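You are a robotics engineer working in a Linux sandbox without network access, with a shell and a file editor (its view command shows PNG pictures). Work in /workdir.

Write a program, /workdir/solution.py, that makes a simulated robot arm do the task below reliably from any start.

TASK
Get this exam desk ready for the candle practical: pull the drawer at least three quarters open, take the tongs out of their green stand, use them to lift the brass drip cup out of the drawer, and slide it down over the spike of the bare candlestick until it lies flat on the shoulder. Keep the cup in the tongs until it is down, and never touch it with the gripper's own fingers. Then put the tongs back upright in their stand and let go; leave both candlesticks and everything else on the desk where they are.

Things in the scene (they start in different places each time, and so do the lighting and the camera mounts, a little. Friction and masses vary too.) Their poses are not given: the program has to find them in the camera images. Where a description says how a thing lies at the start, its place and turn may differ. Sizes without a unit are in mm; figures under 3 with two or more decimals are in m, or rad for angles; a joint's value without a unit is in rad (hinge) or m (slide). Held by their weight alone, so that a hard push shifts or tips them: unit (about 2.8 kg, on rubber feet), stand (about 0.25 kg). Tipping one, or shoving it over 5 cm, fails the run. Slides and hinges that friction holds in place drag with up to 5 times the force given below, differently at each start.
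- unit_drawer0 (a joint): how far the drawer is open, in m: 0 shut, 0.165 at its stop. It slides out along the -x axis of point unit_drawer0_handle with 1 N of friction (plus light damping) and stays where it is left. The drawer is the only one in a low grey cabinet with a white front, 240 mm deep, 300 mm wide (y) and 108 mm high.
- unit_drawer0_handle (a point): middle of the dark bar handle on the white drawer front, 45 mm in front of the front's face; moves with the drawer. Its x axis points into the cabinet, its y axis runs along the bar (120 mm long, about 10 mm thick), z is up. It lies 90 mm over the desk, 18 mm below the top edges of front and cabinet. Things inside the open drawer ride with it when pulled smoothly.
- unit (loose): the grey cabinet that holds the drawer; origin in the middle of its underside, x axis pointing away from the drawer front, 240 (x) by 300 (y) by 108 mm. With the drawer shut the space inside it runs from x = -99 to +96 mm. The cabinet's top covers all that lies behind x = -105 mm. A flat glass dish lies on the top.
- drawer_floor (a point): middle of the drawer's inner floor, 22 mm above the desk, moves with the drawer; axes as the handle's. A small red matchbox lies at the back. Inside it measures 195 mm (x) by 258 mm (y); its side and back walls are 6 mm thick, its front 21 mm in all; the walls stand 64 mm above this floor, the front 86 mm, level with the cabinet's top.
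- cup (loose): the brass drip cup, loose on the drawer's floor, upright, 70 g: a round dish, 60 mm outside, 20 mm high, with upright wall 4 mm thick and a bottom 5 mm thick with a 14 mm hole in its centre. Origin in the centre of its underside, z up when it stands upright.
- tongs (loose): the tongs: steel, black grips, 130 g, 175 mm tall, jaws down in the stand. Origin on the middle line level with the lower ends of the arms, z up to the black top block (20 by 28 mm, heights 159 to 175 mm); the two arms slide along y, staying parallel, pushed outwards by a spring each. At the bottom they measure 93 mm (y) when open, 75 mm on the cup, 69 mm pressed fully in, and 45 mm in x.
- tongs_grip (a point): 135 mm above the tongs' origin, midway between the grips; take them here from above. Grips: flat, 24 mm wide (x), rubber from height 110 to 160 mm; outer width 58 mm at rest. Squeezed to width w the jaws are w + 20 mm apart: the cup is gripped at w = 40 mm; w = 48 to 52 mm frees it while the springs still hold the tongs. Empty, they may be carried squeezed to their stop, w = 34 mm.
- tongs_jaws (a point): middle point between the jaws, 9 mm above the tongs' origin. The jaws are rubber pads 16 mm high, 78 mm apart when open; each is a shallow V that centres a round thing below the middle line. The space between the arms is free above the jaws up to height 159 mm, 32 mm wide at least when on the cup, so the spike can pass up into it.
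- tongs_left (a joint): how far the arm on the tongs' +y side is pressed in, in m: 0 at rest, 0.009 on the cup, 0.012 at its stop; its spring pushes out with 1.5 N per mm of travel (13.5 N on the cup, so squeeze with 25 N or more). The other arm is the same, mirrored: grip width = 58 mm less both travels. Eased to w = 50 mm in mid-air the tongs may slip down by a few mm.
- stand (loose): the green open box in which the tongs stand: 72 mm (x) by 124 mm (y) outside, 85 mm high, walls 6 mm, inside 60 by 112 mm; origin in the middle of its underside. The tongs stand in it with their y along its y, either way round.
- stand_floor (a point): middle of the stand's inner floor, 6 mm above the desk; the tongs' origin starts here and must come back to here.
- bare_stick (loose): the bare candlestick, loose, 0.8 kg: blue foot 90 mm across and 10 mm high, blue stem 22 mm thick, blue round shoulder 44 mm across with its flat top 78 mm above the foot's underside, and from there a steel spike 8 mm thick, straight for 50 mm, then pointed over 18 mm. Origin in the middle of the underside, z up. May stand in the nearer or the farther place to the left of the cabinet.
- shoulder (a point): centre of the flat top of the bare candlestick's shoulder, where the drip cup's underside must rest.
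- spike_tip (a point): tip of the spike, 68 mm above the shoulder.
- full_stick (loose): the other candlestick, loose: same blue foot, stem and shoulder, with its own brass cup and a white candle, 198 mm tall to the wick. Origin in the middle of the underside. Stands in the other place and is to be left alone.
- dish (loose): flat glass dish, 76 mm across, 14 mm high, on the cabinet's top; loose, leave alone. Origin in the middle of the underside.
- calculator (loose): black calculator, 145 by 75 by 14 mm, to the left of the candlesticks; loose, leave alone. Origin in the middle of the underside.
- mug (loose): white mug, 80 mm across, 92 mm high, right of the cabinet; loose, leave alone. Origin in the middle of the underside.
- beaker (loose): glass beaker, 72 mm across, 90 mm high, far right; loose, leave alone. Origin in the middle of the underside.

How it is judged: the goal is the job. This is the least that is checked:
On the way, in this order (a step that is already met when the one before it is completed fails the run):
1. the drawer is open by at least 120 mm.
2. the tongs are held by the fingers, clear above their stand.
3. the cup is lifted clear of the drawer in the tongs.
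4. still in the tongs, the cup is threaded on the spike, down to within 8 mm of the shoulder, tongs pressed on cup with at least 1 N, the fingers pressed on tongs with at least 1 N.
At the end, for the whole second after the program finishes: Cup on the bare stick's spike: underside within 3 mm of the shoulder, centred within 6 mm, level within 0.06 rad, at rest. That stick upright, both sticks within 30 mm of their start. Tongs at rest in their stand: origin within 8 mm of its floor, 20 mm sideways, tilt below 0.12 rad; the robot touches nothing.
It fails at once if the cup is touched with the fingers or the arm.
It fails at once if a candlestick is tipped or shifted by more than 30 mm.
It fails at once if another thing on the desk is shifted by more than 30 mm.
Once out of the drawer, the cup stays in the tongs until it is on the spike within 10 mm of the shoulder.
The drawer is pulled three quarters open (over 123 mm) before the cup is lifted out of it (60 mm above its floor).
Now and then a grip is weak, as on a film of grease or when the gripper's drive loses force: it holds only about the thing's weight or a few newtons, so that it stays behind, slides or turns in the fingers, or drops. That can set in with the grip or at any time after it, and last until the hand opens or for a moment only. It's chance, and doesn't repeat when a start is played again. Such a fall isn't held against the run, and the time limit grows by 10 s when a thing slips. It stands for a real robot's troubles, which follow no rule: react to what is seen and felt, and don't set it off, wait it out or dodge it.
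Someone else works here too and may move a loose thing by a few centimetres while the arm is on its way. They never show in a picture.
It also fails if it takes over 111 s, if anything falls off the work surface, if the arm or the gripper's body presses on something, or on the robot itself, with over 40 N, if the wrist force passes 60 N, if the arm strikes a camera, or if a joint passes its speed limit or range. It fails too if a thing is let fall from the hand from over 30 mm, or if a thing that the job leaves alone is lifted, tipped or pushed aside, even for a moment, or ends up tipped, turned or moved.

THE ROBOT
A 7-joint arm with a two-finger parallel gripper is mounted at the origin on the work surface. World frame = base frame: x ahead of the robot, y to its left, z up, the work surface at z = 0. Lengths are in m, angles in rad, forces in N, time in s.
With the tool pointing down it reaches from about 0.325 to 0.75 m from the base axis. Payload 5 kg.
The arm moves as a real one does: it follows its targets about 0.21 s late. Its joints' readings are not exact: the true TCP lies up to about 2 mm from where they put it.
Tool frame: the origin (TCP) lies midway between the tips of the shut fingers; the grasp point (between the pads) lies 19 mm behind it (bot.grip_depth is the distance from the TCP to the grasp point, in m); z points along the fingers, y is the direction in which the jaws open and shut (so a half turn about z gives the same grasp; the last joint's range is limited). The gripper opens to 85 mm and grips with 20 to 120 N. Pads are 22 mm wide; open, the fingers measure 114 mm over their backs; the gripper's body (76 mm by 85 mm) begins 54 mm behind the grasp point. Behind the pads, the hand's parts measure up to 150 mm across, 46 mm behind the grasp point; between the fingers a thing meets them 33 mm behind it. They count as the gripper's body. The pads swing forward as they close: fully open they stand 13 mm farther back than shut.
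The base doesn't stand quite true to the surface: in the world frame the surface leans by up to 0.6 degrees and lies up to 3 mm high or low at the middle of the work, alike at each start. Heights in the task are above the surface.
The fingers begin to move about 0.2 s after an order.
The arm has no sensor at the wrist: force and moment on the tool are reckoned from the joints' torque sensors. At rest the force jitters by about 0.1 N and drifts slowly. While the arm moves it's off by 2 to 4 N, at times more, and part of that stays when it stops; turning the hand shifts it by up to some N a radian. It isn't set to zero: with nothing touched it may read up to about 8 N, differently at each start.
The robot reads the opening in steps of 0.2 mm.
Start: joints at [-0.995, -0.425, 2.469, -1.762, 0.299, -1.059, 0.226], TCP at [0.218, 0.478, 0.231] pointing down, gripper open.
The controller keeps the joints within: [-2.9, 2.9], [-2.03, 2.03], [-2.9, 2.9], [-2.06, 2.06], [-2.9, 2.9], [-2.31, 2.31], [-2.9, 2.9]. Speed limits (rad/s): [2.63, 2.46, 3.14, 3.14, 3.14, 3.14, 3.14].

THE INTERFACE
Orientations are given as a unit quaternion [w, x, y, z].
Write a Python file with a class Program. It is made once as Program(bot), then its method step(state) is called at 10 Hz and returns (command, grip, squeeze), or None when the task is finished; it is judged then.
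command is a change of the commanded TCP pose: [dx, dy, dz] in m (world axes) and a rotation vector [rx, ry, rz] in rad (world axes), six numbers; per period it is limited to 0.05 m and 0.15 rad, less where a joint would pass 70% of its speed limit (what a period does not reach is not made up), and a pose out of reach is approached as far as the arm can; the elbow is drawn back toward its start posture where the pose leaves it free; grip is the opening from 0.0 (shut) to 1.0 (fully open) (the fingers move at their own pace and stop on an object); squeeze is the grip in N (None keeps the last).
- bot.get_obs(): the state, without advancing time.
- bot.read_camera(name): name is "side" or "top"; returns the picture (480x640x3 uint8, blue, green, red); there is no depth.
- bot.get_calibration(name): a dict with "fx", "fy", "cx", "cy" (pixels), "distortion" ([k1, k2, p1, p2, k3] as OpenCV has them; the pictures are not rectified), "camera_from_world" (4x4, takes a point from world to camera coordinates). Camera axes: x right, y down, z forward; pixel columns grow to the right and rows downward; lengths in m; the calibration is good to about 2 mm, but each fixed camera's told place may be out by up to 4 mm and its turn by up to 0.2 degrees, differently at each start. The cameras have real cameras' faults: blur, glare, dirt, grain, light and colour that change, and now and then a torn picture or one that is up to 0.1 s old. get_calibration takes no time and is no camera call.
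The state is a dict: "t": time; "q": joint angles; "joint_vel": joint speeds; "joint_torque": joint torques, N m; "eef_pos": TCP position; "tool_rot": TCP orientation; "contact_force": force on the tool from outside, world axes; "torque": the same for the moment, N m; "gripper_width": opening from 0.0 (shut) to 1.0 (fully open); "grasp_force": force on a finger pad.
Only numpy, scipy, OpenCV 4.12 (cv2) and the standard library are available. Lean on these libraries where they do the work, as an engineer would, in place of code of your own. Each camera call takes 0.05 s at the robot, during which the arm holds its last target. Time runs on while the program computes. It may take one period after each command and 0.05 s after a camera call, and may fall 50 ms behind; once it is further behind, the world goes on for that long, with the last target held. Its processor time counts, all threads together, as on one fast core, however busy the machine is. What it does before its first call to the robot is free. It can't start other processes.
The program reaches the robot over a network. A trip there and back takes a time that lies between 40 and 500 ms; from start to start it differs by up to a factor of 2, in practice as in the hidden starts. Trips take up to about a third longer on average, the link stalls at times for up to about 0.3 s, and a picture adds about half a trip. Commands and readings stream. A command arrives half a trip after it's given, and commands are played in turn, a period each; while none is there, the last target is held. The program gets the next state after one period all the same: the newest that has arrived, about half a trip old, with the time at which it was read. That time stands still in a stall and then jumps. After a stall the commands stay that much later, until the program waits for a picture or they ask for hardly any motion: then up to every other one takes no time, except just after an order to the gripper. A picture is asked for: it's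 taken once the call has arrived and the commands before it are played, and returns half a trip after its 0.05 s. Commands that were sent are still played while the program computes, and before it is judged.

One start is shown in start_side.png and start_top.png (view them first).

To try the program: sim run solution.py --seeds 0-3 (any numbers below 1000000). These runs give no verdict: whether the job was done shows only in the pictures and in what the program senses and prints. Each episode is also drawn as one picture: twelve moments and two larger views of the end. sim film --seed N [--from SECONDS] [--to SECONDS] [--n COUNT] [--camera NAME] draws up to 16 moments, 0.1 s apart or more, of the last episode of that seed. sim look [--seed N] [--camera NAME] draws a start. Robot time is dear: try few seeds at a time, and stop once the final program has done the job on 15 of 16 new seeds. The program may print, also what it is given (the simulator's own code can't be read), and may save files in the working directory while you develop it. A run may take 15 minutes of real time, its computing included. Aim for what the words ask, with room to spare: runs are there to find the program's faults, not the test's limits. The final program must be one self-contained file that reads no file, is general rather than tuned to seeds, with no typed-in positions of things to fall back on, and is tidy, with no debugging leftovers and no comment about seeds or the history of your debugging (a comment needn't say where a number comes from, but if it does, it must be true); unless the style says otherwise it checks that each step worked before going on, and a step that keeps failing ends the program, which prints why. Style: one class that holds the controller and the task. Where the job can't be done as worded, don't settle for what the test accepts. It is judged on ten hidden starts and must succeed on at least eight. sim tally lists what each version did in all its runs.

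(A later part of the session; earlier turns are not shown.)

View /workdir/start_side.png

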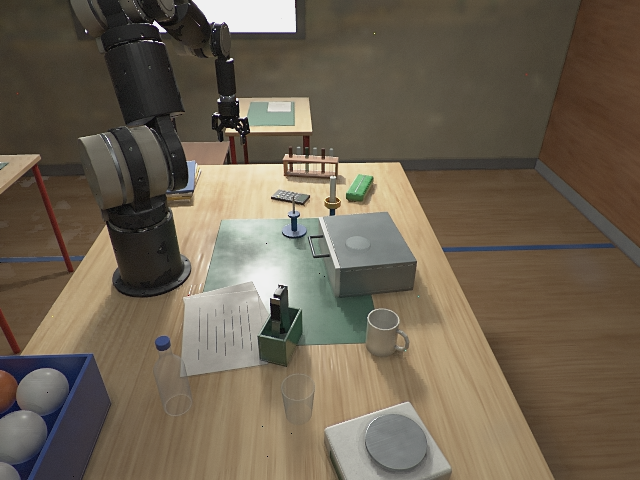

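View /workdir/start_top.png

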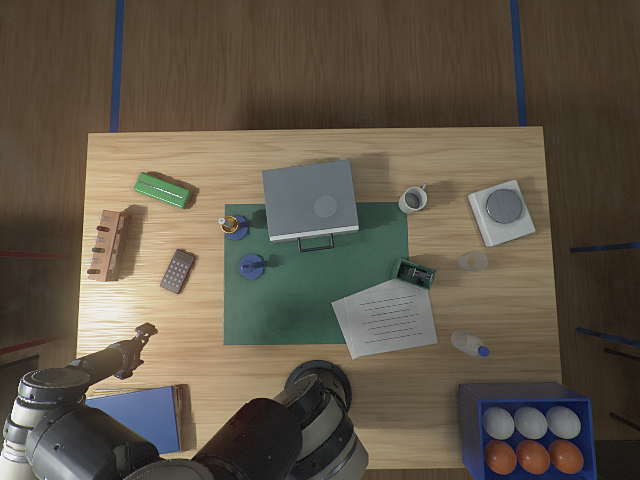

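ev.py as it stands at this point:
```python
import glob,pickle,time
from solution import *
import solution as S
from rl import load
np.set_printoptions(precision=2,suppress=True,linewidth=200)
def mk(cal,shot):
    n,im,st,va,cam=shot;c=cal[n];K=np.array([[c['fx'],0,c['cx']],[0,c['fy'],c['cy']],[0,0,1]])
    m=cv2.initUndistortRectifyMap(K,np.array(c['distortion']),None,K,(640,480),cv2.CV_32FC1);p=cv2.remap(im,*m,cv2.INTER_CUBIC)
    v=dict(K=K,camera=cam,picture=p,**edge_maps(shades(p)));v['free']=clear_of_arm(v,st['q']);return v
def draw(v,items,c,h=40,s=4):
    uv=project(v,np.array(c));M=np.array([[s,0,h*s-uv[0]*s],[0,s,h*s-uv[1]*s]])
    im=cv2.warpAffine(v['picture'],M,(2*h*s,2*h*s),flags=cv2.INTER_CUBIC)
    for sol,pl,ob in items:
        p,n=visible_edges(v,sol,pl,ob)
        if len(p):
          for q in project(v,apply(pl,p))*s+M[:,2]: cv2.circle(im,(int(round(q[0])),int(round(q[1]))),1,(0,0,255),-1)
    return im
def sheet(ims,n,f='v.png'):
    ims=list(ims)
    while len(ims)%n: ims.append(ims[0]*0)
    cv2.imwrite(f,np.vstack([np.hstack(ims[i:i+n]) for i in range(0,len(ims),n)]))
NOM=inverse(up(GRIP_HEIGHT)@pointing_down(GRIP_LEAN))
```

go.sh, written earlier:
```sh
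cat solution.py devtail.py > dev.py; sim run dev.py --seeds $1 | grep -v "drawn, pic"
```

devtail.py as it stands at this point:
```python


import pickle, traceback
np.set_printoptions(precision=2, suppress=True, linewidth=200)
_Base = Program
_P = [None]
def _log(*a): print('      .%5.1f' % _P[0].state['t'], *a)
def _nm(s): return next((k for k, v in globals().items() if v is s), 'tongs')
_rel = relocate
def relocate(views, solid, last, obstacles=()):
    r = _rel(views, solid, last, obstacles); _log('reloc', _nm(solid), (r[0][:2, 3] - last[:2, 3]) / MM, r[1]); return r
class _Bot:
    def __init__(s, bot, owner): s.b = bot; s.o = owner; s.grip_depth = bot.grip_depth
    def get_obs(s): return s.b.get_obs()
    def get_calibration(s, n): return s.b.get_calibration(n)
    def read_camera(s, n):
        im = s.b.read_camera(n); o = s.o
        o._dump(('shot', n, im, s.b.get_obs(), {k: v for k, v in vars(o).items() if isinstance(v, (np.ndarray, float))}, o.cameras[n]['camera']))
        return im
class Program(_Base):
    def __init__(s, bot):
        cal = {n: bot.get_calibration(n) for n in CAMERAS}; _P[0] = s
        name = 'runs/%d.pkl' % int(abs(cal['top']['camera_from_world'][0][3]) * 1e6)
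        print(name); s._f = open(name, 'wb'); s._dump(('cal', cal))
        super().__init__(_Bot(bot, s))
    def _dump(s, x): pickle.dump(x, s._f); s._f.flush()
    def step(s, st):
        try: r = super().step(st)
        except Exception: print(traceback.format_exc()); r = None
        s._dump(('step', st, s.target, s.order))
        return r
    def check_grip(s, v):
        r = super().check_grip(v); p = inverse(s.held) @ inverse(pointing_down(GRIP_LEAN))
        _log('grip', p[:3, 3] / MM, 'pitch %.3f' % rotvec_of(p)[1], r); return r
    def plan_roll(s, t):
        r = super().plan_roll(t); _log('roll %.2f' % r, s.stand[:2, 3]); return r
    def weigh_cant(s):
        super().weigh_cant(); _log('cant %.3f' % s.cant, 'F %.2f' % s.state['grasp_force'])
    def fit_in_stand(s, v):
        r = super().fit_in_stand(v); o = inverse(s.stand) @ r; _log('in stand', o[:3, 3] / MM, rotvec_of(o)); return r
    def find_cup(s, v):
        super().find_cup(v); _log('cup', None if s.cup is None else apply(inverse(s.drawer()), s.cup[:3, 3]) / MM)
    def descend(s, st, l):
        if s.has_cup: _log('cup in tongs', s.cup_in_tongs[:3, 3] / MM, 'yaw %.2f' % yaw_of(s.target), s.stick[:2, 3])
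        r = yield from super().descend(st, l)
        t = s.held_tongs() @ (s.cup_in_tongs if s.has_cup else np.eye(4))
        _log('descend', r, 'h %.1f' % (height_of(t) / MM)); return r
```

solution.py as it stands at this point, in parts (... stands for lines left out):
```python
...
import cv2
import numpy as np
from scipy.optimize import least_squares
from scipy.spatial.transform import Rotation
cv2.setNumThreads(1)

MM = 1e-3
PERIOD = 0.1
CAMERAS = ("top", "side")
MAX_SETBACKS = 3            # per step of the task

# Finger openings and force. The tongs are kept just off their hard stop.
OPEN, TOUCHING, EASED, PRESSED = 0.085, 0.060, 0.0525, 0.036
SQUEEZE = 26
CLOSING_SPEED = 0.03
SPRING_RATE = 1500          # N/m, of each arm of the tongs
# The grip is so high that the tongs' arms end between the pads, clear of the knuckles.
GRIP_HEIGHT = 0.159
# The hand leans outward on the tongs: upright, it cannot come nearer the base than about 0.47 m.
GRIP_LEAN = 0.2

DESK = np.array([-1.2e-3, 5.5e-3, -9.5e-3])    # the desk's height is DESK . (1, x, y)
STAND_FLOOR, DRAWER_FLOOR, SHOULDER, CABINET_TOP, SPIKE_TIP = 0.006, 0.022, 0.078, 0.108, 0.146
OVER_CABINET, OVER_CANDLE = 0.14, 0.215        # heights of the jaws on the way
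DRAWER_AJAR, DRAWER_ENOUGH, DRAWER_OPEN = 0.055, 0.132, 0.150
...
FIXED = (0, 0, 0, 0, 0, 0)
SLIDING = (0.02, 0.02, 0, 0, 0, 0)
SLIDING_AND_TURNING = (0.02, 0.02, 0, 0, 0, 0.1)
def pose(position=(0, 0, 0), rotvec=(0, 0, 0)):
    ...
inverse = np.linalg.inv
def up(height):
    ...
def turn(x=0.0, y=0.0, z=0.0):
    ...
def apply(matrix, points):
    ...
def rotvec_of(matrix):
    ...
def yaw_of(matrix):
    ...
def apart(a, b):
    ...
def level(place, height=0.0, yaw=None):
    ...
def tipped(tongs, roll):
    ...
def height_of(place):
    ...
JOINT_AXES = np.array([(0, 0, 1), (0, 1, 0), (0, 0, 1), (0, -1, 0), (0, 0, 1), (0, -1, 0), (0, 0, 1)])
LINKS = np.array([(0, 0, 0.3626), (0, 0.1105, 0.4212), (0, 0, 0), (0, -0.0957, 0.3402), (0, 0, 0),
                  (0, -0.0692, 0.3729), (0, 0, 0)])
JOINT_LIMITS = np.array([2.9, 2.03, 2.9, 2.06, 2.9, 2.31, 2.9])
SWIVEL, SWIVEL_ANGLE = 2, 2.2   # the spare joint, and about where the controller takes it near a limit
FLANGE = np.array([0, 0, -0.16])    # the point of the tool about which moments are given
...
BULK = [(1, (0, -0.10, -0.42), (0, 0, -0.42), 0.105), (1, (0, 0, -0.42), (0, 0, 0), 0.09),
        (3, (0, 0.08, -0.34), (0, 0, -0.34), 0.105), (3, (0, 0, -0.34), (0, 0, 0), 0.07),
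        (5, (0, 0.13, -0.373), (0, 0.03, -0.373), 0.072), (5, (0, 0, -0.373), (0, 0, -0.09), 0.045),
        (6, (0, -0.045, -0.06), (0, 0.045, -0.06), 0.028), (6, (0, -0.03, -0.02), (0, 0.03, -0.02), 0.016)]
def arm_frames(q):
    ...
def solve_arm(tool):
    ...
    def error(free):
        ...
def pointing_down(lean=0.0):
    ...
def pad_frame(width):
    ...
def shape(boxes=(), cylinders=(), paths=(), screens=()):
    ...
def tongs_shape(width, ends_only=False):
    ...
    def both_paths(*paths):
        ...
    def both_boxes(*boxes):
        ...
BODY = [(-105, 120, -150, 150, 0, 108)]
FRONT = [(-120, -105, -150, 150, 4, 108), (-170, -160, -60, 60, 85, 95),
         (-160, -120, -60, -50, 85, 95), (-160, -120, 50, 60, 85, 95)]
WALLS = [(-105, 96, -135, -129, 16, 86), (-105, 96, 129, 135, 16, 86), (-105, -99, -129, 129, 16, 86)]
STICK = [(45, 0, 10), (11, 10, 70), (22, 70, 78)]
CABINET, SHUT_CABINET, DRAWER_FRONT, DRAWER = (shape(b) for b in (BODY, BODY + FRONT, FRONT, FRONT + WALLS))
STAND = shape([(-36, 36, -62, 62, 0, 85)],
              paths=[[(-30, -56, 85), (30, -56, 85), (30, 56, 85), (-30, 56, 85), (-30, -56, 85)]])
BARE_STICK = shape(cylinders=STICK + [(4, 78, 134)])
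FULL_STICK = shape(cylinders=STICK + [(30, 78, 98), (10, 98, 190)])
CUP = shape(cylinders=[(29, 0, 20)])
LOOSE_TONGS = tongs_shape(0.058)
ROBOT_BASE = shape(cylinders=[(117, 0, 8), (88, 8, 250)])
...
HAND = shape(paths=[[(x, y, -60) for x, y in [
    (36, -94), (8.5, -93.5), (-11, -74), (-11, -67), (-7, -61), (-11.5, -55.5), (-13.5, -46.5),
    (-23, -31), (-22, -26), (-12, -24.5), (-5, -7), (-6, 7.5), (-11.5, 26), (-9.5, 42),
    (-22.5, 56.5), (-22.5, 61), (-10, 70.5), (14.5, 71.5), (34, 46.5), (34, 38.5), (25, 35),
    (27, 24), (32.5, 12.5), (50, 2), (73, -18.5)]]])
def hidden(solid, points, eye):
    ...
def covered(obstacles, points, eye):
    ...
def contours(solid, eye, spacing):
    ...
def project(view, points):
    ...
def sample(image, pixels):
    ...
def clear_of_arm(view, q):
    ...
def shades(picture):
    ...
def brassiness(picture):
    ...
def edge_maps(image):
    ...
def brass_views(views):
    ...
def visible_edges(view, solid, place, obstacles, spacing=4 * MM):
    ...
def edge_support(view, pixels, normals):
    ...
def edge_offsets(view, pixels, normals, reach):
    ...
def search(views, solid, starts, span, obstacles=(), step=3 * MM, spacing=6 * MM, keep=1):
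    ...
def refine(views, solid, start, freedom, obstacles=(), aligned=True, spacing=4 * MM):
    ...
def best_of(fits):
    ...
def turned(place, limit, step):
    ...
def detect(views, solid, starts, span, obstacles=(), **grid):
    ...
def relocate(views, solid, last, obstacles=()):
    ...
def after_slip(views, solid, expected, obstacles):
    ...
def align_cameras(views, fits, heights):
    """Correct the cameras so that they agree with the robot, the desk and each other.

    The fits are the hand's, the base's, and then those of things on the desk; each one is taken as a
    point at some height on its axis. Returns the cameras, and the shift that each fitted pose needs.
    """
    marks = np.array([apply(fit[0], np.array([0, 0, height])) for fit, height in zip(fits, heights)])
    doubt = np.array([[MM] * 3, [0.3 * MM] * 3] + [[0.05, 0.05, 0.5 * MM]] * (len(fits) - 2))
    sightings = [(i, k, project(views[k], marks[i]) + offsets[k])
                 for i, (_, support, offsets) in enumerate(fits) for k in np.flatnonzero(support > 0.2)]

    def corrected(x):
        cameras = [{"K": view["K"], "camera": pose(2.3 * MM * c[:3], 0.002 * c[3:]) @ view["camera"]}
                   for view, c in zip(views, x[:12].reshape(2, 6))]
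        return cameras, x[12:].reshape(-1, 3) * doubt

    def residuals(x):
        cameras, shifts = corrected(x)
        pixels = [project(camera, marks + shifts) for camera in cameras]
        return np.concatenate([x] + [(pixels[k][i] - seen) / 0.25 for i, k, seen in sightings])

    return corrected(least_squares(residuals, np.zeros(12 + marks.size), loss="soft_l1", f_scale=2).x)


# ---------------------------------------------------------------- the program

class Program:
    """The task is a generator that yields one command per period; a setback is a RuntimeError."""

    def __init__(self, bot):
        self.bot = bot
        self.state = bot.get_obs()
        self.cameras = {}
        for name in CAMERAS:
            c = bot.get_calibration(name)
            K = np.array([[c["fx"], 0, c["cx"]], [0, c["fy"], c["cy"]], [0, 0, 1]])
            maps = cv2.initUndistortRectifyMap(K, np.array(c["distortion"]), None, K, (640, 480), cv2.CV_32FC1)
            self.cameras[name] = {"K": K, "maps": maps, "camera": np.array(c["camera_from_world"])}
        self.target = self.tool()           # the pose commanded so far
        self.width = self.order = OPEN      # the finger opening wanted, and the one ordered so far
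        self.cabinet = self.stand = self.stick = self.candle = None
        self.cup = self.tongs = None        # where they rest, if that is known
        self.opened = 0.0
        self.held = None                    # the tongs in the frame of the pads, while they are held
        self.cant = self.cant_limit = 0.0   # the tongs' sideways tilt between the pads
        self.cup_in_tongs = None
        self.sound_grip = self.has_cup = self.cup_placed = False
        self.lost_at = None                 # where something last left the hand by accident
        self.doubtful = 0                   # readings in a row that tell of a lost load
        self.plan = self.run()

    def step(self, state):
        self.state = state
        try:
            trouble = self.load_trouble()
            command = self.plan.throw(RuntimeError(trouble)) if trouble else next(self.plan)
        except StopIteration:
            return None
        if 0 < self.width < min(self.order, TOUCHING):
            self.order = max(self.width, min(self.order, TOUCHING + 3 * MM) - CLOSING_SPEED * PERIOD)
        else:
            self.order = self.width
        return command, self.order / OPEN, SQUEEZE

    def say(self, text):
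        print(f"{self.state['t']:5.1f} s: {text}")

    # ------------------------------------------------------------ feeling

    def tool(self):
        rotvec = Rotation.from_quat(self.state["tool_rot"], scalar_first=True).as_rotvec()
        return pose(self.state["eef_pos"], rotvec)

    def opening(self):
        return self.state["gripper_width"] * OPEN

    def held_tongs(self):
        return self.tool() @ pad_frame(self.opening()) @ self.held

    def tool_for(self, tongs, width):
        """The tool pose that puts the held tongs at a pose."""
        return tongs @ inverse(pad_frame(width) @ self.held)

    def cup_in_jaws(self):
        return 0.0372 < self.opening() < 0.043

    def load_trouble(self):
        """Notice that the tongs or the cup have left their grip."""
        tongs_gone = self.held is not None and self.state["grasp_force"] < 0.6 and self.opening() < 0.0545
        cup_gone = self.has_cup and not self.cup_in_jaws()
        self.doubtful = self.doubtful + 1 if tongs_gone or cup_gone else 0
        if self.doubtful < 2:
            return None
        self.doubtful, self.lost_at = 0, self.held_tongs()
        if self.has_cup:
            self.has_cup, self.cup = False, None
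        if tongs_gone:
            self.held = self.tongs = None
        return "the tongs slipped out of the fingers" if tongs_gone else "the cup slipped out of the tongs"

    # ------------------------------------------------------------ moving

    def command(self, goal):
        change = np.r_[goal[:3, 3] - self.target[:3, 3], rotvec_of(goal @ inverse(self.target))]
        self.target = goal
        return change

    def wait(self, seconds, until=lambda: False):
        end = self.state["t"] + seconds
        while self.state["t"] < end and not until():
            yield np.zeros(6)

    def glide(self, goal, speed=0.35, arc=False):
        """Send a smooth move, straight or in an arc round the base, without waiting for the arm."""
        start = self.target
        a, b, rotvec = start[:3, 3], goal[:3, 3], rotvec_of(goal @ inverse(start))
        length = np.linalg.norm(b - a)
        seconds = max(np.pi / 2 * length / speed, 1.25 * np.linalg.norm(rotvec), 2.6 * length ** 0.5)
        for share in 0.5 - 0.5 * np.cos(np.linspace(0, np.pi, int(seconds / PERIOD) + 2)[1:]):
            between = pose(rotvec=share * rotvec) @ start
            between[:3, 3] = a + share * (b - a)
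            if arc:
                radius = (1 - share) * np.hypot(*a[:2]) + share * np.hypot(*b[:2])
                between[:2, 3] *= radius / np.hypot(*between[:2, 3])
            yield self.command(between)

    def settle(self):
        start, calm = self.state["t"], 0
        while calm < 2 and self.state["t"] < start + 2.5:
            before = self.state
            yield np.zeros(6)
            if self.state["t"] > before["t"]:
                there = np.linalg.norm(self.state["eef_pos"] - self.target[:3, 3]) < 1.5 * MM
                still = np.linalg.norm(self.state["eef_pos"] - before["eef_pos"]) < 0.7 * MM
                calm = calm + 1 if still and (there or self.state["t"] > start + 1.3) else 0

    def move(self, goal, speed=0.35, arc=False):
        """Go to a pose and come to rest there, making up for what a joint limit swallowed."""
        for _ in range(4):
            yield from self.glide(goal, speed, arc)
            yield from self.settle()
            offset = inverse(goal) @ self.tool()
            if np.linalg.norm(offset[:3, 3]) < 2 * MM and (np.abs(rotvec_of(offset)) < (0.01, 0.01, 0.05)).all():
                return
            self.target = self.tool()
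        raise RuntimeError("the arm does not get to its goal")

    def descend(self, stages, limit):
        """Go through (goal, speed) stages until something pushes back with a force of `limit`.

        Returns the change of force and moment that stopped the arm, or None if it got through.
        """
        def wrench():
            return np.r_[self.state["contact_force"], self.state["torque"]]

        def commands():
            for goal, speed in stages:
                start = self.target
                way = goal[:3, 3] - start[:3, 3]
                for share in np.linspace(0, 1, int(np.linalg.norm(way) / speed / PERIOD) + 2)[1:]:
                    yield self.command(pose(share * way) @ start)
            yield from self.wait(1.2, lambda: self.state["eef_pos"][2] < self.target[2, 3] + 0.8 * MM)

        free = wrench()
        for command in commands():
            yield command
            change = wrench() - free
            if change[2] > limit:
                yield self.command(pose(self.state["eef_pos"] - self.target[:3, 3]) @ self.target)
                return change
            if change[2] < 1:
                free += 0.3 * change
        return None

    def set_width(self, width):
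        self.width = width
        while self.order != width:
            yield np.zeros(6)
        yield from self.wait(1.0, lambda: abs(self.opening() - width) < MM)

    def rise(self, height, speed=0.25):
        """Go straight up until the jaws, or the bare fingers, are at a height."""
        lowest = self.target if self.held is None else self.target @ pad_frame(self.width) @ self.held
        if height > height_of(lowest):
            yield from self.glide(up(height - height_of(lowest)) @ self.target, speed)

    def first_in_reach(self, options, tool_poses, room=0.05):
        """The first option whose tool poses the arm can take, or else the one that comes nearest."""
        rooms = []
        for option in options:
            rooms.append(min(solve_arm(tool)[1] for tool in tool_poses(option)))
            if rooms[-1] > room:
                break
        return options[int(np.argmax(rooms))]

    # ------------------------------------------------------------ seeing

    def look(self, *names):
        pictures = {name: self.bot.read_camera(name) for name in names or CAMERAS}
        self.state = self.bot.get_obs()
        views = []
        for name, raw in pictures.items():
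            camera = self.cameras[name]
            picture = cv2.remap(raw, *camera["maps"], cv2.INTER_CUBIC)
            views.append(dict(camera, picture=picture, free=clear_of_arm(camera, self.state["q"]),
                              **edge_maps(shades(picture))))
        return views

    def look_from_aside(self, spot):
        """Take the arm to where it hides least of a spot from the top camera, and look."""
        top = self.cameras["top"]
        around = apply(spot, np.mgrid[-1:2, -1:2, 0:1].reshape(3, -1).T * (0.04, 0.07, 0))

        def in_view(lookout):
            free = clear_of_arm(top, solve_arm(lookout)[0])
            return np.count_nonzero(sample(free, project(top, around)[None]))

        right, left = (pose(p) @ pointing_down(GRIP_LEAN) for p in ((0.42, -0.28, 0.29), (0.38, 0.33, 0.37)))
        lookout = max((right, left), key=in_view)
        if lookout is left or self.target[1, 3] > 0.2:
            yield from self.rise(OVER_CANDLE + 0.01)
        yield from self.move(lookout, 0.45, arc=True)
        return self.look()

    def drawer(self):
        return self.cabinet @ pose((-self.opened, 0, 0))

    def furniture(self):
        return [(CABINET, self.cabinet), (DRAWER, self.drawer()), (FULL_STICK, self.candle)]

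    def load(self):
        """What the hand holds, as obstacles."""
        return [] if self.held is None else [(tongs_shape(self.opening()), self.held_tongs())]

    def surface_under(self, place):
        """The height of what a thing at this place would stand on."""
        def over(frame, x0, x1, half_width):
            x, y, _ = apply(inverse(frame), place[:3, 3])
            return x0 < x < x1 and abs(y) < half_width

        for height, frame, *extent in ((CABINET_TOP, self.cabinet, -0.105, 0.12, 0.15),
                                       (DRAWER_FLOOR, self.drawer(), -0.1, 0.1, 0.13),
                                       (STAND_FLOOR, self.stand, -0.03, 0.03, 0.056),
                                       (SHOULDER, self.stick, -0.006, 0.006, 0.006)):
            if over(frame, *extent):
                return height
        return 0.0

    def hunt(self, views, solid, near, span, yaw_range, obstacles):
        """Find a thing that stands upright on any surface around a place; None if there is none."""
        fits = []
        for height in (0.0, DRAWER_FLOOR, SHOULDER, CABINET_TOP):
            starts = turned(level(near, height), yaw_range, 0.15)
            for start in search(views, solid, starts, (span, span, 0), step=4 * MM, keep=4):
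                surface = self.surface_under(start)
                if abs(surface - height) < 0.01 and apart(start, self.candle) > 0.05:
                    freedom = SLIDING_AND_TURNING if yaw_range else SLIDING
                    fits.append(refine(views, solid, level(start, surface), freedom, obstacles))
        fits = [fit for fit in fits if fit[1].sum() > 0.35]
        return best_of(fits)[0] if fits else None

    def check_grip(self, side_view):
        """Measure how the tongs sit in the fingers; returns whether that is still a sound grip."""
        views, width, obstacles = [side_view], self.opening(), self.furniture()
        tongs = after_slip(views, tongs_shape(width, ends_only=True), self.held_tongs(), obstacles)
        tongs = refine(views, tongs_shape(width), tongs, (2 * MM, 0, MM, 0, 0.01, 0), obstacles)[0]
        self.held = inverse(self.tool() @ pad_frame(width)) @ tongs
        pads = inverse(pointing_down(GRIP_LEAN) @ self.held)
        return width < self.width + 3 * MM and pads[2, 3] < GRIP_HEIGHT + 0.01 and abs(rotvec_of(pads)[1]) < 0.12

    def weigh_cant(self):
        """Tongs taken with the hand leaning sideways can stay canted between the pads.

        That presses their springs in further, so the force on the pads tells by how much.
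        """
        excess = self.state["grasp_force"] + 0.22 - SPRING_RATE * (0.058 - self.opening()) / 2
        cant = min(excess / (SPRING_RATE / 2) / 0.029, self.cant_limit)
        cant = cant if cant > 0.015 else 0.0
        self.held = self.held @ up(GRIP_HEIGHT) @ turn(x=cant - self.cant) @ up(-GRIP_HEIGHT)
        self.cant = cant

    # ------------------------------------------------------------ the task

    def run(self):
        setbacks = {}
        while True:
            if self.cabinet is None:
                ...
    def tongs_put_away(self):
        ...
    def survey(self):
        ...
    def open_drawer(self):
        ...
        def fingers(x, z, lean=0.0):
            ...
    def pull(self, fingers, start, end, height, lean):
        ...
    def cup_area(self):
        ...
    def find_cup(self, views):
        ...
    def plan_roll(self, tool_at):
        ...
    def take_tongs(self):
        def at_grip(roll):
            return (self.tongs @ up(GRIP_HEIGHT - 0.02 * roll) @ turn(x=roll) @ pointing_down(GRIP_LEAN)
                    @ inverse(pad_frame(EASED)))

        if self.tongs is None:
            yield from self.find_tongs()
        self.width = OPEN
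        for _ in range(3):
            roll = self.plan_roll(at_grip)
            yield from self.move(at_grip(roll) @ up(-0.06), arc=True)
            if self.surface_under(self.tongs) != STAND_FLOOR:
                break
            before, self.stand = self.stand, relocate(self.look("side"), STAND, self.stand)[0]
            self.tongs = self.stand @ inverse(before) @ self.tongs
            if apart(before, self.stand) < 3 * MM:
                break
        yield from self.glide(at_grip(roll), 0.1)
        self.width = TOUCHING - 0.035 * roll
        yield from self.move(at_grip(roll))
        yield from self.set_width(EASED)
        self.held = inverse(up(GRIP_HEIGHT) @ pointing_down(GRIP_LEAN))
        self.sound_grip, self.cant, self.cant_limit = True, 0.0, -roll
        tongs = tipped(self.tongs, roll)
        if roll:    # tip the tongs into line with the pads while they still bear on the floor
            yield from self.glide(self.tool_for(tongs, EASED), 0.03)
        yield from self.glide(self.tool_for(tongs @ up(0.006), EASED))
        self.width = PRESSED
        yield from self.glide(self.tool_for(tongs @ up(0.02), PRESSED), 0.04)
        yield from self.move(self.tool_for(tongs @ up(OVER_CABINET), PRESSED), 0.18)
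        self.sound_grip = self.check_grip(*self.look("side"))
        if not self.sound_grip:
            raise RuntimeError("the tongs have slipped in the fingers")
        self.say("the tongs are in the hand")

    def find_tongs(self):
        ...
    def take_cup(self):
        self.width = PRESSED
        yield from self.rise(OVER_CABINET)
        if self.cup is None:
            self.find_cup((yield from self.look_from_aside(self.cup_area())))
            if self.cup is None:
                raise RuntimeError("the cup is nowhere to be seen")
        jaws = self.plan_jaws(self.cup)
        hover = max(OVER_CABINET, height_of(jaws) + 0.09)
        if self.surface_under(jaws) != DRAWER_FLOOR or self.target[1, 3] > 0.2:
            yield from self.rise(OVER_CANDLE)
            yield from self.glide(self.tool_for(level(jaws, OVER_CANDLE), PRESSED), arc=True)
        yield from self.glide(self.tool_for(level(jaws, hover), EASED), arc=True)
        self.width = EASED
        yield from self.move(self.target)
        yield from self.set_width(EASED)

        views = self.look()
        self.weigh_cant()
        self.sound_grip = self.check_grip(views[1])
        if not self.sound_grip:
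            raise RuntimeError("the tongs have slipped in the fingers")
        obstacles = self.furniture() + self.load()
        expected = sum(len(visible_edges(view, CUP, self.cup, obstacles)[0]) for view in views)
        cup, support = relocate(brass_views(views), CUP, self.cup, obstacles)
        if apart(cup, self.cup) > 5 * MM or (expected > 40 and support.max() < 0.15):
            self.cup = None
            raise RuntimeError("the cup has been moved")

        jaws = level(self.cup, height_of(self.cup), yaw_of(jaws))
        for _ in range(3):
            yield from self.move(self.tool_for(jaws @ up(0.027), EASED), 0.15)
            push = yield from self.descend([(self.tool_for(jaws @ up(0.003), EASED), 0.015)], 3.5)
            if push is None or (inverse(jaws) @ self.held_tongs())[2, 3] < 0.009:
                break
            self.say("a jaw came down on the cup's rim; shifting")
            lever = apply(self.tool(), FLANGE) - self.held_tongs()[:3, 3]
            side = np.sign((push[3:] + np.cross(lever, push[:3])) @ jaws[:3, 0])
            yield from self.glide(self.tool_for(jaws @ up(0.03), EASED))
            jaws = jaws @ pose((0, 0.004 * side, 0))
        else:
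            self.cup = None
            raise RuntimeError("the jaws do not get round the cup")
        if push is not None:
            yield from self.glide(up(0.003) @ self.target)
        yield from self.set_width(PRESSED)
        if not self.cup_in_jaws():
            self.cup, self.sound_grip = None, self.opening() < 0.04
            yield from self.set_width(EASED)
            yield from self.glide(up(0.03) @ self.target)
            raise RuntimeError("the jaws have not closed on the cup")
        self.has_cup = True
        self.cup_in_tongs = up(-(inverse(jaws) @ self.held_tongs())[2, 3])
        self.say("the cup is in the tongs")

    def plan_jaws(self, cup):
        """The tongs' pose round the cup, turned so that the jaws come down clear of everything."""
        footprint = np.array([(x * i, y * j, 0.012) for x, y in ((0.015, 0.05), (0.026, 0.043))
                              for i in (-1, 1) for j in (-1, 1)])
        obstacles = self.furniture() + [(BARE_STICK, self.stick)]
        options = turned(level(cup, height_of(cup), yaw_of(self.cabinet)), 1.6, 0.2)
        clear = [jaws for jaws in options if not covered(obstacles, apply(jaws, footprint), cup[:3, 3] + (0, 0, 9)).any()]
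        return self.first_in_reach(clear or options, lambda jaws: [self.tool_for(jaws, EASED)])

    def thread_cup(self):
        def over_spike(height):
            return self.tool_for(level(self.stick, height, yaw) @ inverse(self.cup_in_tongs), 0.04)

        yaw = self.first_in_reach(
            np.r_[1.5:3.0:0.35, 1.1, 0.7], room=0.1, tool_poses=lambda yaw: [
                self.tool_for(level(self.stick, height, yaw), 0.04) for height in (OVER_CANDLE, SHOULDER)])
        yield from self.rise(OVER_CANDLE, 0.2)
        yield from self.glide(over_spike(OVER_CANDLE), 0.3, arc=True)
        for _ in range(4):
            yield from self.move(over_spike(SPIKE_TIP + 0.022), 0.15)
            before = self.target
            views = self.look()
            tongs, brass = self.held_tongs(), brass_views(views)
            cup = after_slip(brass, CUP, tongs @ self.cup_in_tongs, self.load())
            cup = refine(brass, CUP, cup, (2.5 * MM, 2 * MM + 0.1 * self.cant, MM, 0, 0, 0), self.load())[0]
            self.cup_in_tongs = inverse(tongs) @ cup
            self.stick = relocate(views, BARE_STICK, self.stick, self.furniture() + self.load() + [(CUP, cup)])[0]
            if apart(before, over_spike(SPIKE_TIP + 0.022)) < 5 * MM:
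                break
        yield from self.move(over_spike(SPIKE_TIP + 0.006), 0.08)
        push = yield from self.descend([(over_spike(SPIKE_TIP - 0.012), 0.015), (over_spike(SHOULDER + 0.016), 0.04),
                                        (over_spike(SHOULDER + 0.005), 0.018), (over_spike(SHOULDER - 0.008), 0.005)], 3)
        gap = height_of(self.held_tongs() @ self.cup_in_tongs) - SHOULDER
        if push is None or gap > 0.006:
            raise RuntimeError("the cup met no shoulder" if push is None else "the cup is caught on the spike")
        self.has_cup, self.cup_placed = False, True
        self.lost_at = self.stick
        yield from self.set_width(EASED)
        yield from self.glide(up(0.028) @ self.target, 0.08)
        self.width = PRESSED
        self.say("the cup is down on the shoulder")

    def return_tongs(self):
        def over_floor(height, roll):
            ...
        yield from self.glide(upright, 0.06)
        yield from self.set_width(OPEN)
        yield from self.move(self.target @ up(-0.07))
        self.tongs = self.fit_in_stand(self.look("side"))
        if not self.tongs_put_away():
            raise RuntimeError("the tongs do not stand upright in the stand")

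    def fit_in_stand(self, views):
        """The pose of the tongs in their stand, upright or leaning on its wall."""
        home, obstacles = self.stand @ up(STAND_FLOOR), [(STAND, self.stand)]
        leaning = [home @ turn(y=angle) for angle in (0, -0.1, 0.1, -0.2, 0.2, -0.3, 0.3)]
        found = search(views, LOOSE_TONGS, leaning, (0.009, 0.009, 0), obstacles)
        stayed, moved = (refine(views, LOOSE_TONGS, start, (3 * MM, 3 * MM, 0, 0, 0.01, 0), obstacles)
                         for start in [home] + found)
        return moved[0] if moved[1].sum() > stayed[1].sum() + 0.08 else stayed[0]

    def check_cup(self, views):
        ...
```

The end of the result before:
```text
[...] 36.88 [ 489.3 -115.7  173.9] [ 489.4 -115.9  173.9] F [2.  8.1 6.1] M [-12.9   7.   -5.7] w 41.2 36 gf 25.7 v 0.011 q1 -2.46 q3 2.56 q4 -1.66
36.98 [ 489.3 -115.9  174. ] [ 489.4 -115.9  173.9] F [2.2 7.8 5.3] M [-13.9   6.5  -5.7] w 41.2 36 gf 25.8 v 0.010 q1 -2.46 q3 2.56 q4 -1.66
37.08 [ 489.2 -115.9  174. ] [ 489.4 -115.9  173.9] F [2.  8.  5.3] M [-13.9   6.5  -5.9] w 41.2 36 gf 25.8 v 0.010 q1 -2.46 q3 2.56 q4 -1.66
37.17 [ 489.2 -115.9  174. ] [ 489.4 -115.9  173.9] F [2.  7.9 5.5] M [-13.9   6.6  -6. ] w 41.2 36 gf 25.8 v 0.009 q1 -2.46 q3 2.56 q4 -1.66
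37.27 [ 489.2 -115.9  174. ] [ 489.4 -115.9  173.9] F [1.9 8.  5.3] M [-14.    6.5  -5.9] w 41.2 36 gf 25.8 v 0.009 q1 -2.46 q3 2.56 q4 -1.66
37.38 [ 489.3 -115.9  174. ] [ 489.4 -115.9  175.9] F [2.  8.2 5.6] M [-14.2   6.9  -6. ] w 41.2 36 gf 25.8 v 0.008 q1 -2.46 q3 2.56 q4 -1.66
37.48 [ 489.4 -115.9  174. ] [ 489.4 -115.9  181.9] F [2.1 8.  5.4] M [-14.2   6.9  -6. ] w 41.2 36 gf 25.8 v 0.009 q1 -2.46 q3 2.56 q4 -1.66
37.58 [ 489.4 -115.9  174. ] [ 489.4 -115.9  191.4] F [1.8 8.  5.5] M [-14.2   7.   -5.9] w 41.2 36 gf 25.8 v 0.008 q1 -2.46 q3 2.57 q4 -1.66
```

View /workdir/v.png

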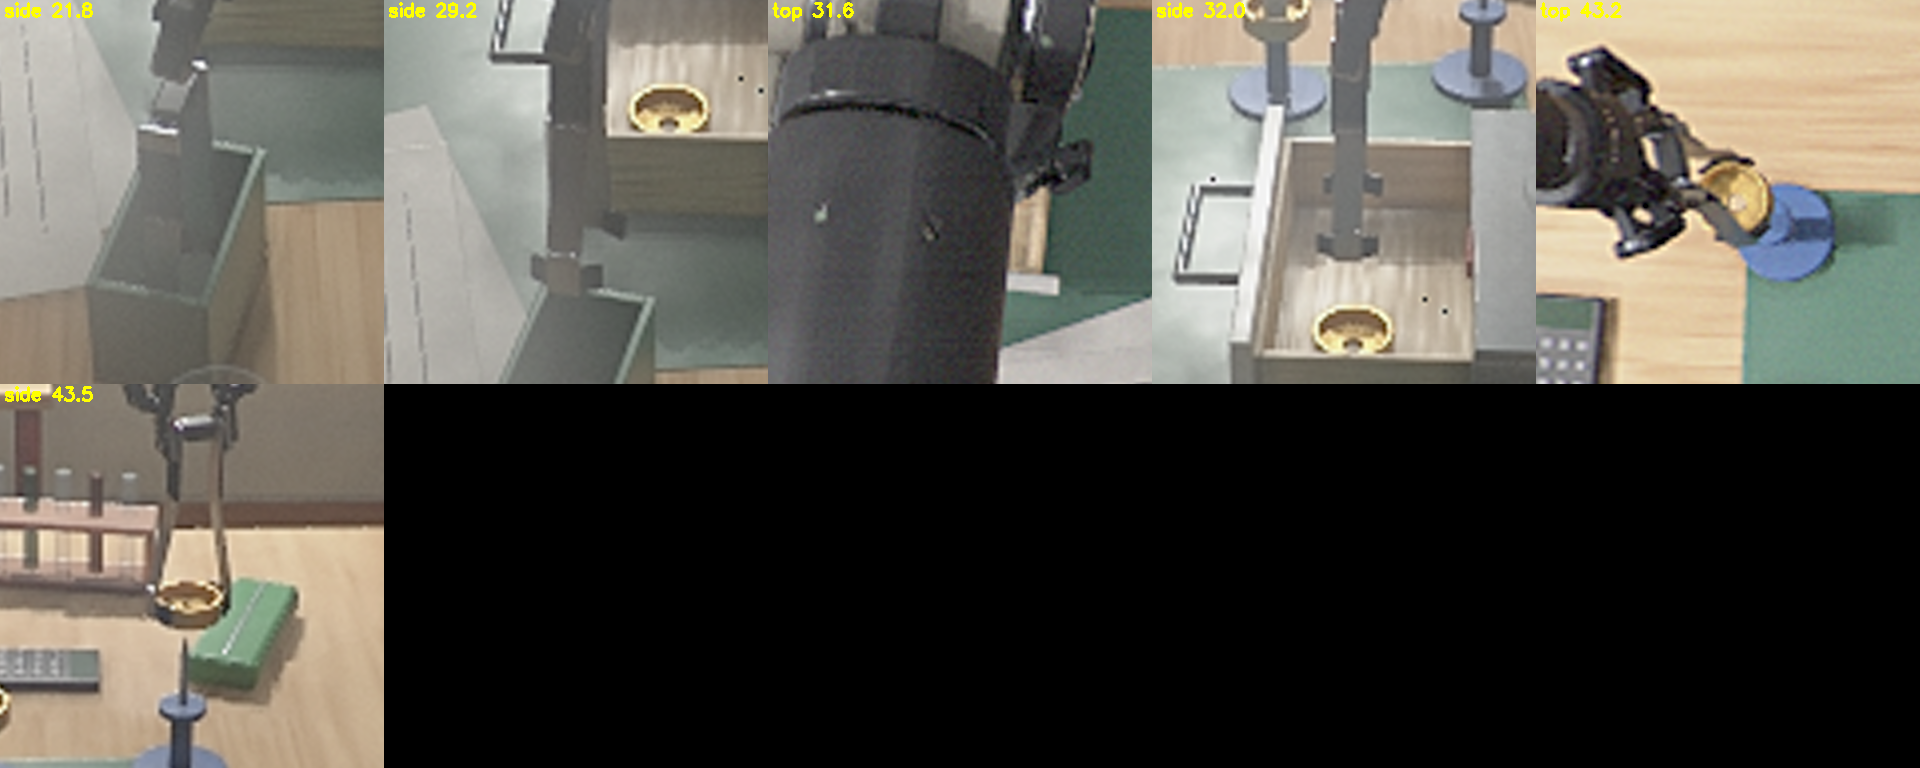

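```bash
cd /workdir; cp solution.py v2.py; python3 - <<'E'
s=open('/workdir/solution.py').read()
def rep(a,b):
    global s
    assert s.count(a)>=1,a
    s=s.replace(a,b)
def cut(a,b,new=''):
    global s
    i=s.index(a);j=s.index(b,i);s=s[:i]+new+s[j:]
rep("# Finger openings and force. The tongs are kept just off their hard stop.","# Finger openings and force. The fingers close slowly, to the tongs' stop and no further.")
rep("0.0525, 0.036","0.0525, 0.034");rep("SPRING_RATE = 1500          # N/m, of each arm of the tongs\n","")
rep("GRIP_HEIGHT = 0.159","GRIP_HEIGHT = 0.160")
rep("        self.cant = self.cant_limit = 0.0   # the tongs' sideways tilt between the pads\n","")
cut("    def weigh_cant(","    # ------------------------------------------------------------ the task")
rep("        self.weigh_cant()\n","");rep("2 * MM + 0.1 * self.cant","2 * MM")
rep("return 0.0372 < self.opening() < 0.043","return 0.036 < self.opening() < 0.043")
rep('''            return (self.tongs @ up(GRIP_HEIGHT - 0.02 * roll) @ turn(x=roll) @ pointing_down(GRIP_LEAN)
                    @ inverse(pad_frame(EASED)))
''','''            return self.tongs @ up(GRIP_HEIGHT) @ turn(x=roll) @ pointing_down(GRIP_LEAN) @ inverse(pad_frame(EASED))
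''')
cut('''        yield from self.set_width(EASED)
        self.held = inverse(up(GRIP''','''        self.sound_grip = self.check_grip(*self''','''        yield from self.set_width(EASED - 0.025 * roll)
        self.held = inverse(up(GRIP_HEIGHT) @ pointing_down(GRIP_LEAN))
        yield from self.glide(up(0.006) @ self.target)
        # Pressed to their stop the tongs swing into line with the pads, so that waits until they are out.
        self.width = 0.042 - 0.035 * roll
        yield from self.glide(pose((0, -0.03 * roll, OVER_CABINET - 0.006)) @ self.target, 0.15)
        self.width = PRESSED
        yield from self.settle()
        yield from self.set_width(PRESSED)
        yield from self.move(self.target)
''')
rep('''        return width < self.width + 3 * MM and pads[2, 3] < GRIP_HEIGHT + 0.01 and abs(rotvec_of(pads)[1]) < 0.12
''','''        return width < self.width + 3 * MM and self.grip_in_place()

    def grip_in_place(self):
        pads = inverse(pointing_down(GRIP_LEAN) @ self.held)
        return -0.007 < pads[2, 3] - GRIP_HEIGHT < 0.01 and abs(rotvec_of(pads)[1]) < 0.12
''')
rep('''        pads = inverse(pointing_down(GRIP_LEAN) @ self.held)
        return width <''','''        return width <''')
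rep('''        Returns the change of force and moment that stopped the arm, or None if it got through.
''','''        Returns None if the arm got through. Else it ends up where the push was felt, and the change
        of force and moment is returned, with how much further the arm went before it stopped.
''')
rep('''                yield self.command(pose(self.state["eef_pos"] - self.target[:3, 3]) @ self.target)
                return change
''','''                yield self.command(pose(self.state["eef_pos"] - self.target[:3, 3]) @ self.target)
                overrun = 0.0
                for command in self.wait(0.9):
                    yield command
                    overrun = max(overrun, self.target[2, 3] - self.state["eef_pos"][2])
                return change, overrun
''')
cut("        jaws = level(self.cup, height_of(self.cup), yaw_of(jaws))","        yield from self.set_width(PRESSED)\n        if not self.cup_in_jaws",'''        jaws = yield from self.straddle(level(self.cup, height_of(self.cup), yaw_of(jaws)))
''')
rep('''    def plan_jaws(''','''    def straddle(self, jaws):
        """Lower the eased jaws round the cup, to just above what it stands on; returns their place."""
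        for _ in range(3):
            yield from self.move(self.tool_for(jaws @ up(0.026), EASED), 0.15)
            contact = yield from self.descend([(self.tool_for(jaws @ up(0.013), EASED), 0.008),
                                               (self.tool_for(jaws @ up(0.003), EASED), 0.012)], 3.5)
            if contact is None:
                return jaws
            push, overrun = contact
            height = (inverse(jaws) @ self.held_tongs())[2, 3]
            on_rim = height > 0.011
            # The contact has pushed the tongs up between the pads, and tells where they are now.
            self.held = self.held @ up(0.02 * on_rim - height + overrun)
            self.sound_grip = self.grip_in_place()
            if not self.sound_grip:
                raise RuntimeError("the tongs have slipped in the fingers")
            if not on_rim:
                yield from self.move(self.tool_for(jaws @ up(0.003), EASED))
                return jaws
            self.say("a jaw came down on the cup's rim; shifting")
            lever = apply(self.tool(), FLANGE) - self.held_tongs()[:3, 3]
            side = np.sign((push[3:] + np.cross(lever, push[:3])) @ jaws[:3, 0])
            yield from self.glide(self.tool_for(jaws @ up(0.028), EASED))
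            jaws = jaws @ pose((0, 0.004 * side, 0))
        self.cup = None
        raise RuntimeError("the jaws do not get round the cup")

    def plan_jaws(''')
rep("self.cup, self.sound_grip = None, self.opening() < 0.04\n","self.cup, self.sound_grip = None, self.opening() < 0.04\n")
rep("push = yield from self.descend([(over_spike(SPIKE_TIP - 0.012), 0.015), (over_spike(SHOULDER + 0.016), 0.04),\n                                        (over_spike(SHOULDER + 0.005), 0.018), (over_spike(SHOULDER - 0.008), 0.005)], 3)",
"""stages = [(SPIKE_TIP - 0.012, 0.012), (SHOULDER + 0.018, 0.035), (SHOULDER + 0.006, 0.015),
                  (SHOULDER - 0.008, 0.005)]
        contact = yield from self.descend([(over_spike(height), speed) for height, speed in stages], 3)""")
rep('''if push is None or gap > 0.006:
            raise RuntimeError("the cup met no shoulder" if push is None''','''if contact is None or gap > 0.006:
            raise RuntimeError("the cup met no shoulder" if contact is None''')
open('/workdir/solution.py','w').write(s)
s=open('/workdir/devtail.py').read()
cut("    def weigh_cant","    def fit_in_stand")
s=s.replace("'pitch %.3f' % rotvec_of(p)[1], r)","'pitch %.3f' % rotvec_of(p)[1], r, 'w %.1f F %.2f' % (s.opening() / MM, s.state['grasp_force']))")
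s=s.replace("_log('descend', r,","_log('descend', r and (r[0][:3], round(r[1] / MM, 1).item()),")
open('/workdir/devtail.py','w').write(s)
E
cat > t9.py <<'E'
from ev import *
S.GRIP_HEIGHT=.159;NOM=inverse(up(.159)@pointing_down(GRIP_LEAN))
rng=np.random.default_rng(0)
for f in sorted(glob.glob('runs/*')):
    cal,shots,_=load(f)
    if f[5:10] in('49652','40677','41273'): continue
    for k,sh in enumerate(shots):
        if sh[0]=='side' and 'held' in sh[3]:
            w=sh[2]['gripper_width']*OPEN;G=arm_frames(sh[2]['q'])[-1]@pad_frame(w)@NOM
            if sh[2]['eef_pos'][1]>.2 and 'cup_in_tongs' in sh[3]:
                vs=brass_views([mk(cal,shots[k-1]),mk(cal,sh)]);sol=CUP;G=G@up(-.002)@pose((.001,0,0));ob=[(tongs_shape(w),G)]
            else: vs=[mk(cal,sh)];sol=tongs_shape(w,True);ob=()
            o=[]
            for dz,a in((0,0),(4,0),(7,0),(12,0),(25,0),(0,.04),(5,-.1),(15,.2)):
                E=G@up(.159+dz*MM)@turn(y=a)@up(-.159);r=after_slip(vs,sol,E,ob);e=(inverse(G)@r)[:3,3]*1e3;o.append('%4.0f,%3.0f'%(e[0],e[2]))
            print(f[5:10],'%.0f'%sh[2]['t'],'cup  ' if sol is CUP else 'tongs',' |'.join(o))
E
python3 t9.py; sh go.sh 10
```

```text
10580 26 tongs    0,  0 |   0,  4 |  -0, -2 |  -0, -2 |  -0, -2 |  -6,  0 |  -1, -2 |  -1, -2
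10580 29 tongs   -0,  0 |   0,  4 |  -2, -1 |  -2, -0 |  -2, -1 |  -6,  0 |  -1, -1 |  -1, -1
10580 40 cup      0,  0 |   0,  4 |   0,  7 |   1, -1 |   2, -2 |  -6,  0 |   2, -2 |   2, -2
10580 53 tongs    0,  0 |   0,  4 |  -0, -2 |  -0, -2 |  -0, -2 |  -1, -2 |  -1, -2 |  -1, -2
14482 27 tongs    0,  0 |  -0,  4 |  -0, -1 |  -0, -2 |  -0, -1 |  -1, -2 |  -0, -2 |  -1, -1
14482 30 tongs    0,  0 |   0,  4 |  -1, -1 |  -1, -2 |  -1, -1 |  -6,  0 |  -1, -1 |  -1, -1
14482 40 cup      0,  0 |   0,  4 |   0,  7 |   1,  1 |   1, -2 |  -6,  0 |   1, -1 |   0,  2
14482 54 tongs   -0,  0 |  -0,  4 |  -0, -1 |  -0, -2 |  -0, -1 |  -1, -2 |  -0, -1 |  -1, -1
16548 25 tongs    0,  0 |   0,  4 |  -0,  0 |  -0, -0 |  -0,  0 |  -6,  0 |  -0,  0 |   0,  0
16548 28 tongs   -0,  0 |   0,  4 |  -1, -2 |  -1, -2 |  -1, -2 |  -6,  0 |  -1, -2 |  -1, -2
16548 40 cup     -0,  0 |  -0,  4 |   0,  7 |   1, -4 |   1, -1 |  -6,  0 |   1, -4 |   1, -4
16548 51 tongs    0,  0 |  -0,  4 |  -1,  0 |  -1, -0 |  -1,  0 |  -6,  0 |  -0,  0 |  -1,  0
19407 24 tongs   -0,  0 |   0,  4 |  -0, -1 |  -0, -0 |  -0, -1 |  -6,  0 |   0, -1 |   0, -1
19407 27 tongs   -0,  0 |  -0,  4 |  -0, -1 |  -0, -1 |  -0, -1 |  -6,  0 |  -1, -1 |  -1, -1
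19407 38 cup     -0,  0 |   0,  4 |  -0,  7 |  -4,  5 |  -3,  5 |  -1,  4 |  -2,  5 |  -3,  5
19407 49 tongs    0,  0 |   0,  4 |  -0, -1 |  -0, -0 |  -0, -1 |  -6,  0 |   0, -1 |  -0,  0
22720 24 tongs   -0,  0 |  -0,  4 |  -0, -1 |  -0, -0 |  -0, -1 |   0, -0 |   0, -1 |   0, -1
22720 27 tongs    0,  0 |   0,  4 |  -2, -1 |  -2, -1 |  -2, -1 |  -6,  0 |  -1, -1 |  -1, -1
22720 39 cup     -0,  0 |  -0,  4 |  -0,  7 |   3,  0 |   3, -0 |  -6,  0 |   3, -0 |   2,  1
22720 53 tongs   -0,  0 |  -0,  4 |   0, -1 |   0, -0 |   0, -1 |   1, -0 |   1, -1 |   1, -1
33482 25 tongs    0,  0 |   0,  4 |  -2, -1 |  -2, -0 |  -2, -1 |  -6,  0 |  -2, -1 |  -2, -1
33482 28 tongs    0,  0 |   0,  4 |  -3, -1 |  -3, -0 |  -3, -1 |  -6,  0 |  -2, -1 |  -3, -1
33482 39 cup      0,  0 |  -0,  4 |   0,  7 |   3,  0 |   3, -2 |  -6,  0 |   4, -2 |   3, -2
33482 52 tongs    0,  0 |  -0,  4 |  -2, -1 |  -2, -0 |  -2, -1 |  -6,  0 |  -2, -1 |  -2, -1
52934 26 tongs    0,  0 |   0,  4 |   1, -2 |   1, -3 |   1, -2 |   1, -3 |   1, -2 |   1, -2
52934 29 tongs   -0,  0 |  -0,  4 |   1, -3 |   1, -2 |   1, -3 |   1, -2 |   1, -3 |   1, -3
52934 40 cup      0,  0 |   0,  4 |   0,  7 |   1, -3 |   1,  0 |  -6,  0 |   2,  0 |   2,  0
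52934 54 tongs    0, -0 |   0,  4 |   1, -2 |   1, -3 |   1, -2 |   1, -3 |   1, -2 |   1, -2
5456. 24 tongs    0,  0 |  -0,  4 |   0, -1 |   0, -0 |   0, -1 |   1, -1 |   1, -1 |   1, -1
5456. 27 tongs    0,  0 |   0,  4 |   0,  7 |  -1,  0 |  -1,  1 |  -6,  0 |  -1,  1 |  -1,  1
5456. 38 cup      0,  0 |   0,  4 |   0,  7 |   5, -1 |   5,  2 |   4, -1 |   4,  1 |   4,  1
5456. 52 tongs    0, -0 |  -0,  4 |   1, -1 |   1, -2 |   1, -1 |   1, -0 |   1, -1 |   1, -1
7813. 24 tongs    0,  0 |  -0,  4 |  -2, -1 |  -1, -2 |  -1, -1 |  -6,  0 |  -1, -1 |  -1, -1
7813. 27 tongs   -0,  0 |   0,  4 |  -1, -1 |  -1, -2 |  -1, -1 |  -6,  0 |  -1, -1 |  -1, -1
7813. 38 cup      0, -0 |   0,  4 |   0,  7 |   3, -3 |   0, 25 |   2,  1 |   2, -2 |   2, -2
7813. 50 tongs    0,  0 |   0,  4 |  -0, -1 |  -0, -1 |  -0, -1 |  -1, -1 |  -1, -1 |  -1, -1
seed 10: ran (69.6 s, 1.72 s of it while the program computed)
  peaks (forces smoothed over 0.04 s; joint_speed as a share of its limit): {'wrist_N': 12.45, 'joint_speed': 0.35}
  printed:
    runs/49652.pkl
          .  8.5 reloc SHUT_CABINET [0.04 0.98] [0.63 0.54]
          . 19.4 reloc CABINET [ 0.13 -0.19] [0.57 0.55]
     19.4 s: the drawer is 149 mm open
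          . 19.4 cup [-40.98 -54.15  22.  ]
          . 19.4 roll -0.21 [ 0.42 -0.41]
          . 22.4 reloc STAND [0. 0.] [0.48]
          . 28.0 grip [ -0.81  -0.   160.62] pitch 0.005 True w 34.4 F 17.66
     28.0 s: the tongs are in the hand
          . 31.0 grip [ -0.63  -0.   161.9 ] pitch -0.001 True w 52.6 F 4.29
          . 31.0 reloc CUP [0. 0.] [0.   0.46]
          . 36.6 descend (array([0.49, 1.39, 4.53]), 3.0) h 28.1
     38.6 s: the cup is in the tongs
          . 45.4 reloc BARE_STICK [0.04 0.31] [0.45 0.47]
          . 46.5 cup in tongs [ 0.87 -0.39 -1.21] yaw 2.20 [0.63 0.3 ]
          . 52.4 descend (array([-0.14, -0.15,  3.9 ]), 0.8) h 78.3
     53.6 s: the cup is down on the shoulder
          . 54.5 roll -0.15 [ 0.42 -0.41]
          . 59.8 grip [ -0.88   0.   165.15] pitch -0.004 True w 34.2 F 16.97
          . 59.8 reloc STAND [0. 0.] [0.02 0.57]
          . 65.3 descend (array([-0.44, -0.4 ,  6.74]), 2.3) h 11.3
          . 68.2 in stand [0.   1.18 6.  ] [-0. -0. -0.]
     68.2 s: done: the cup is on the shoulder and the tongs are back in their stand
1 run
```

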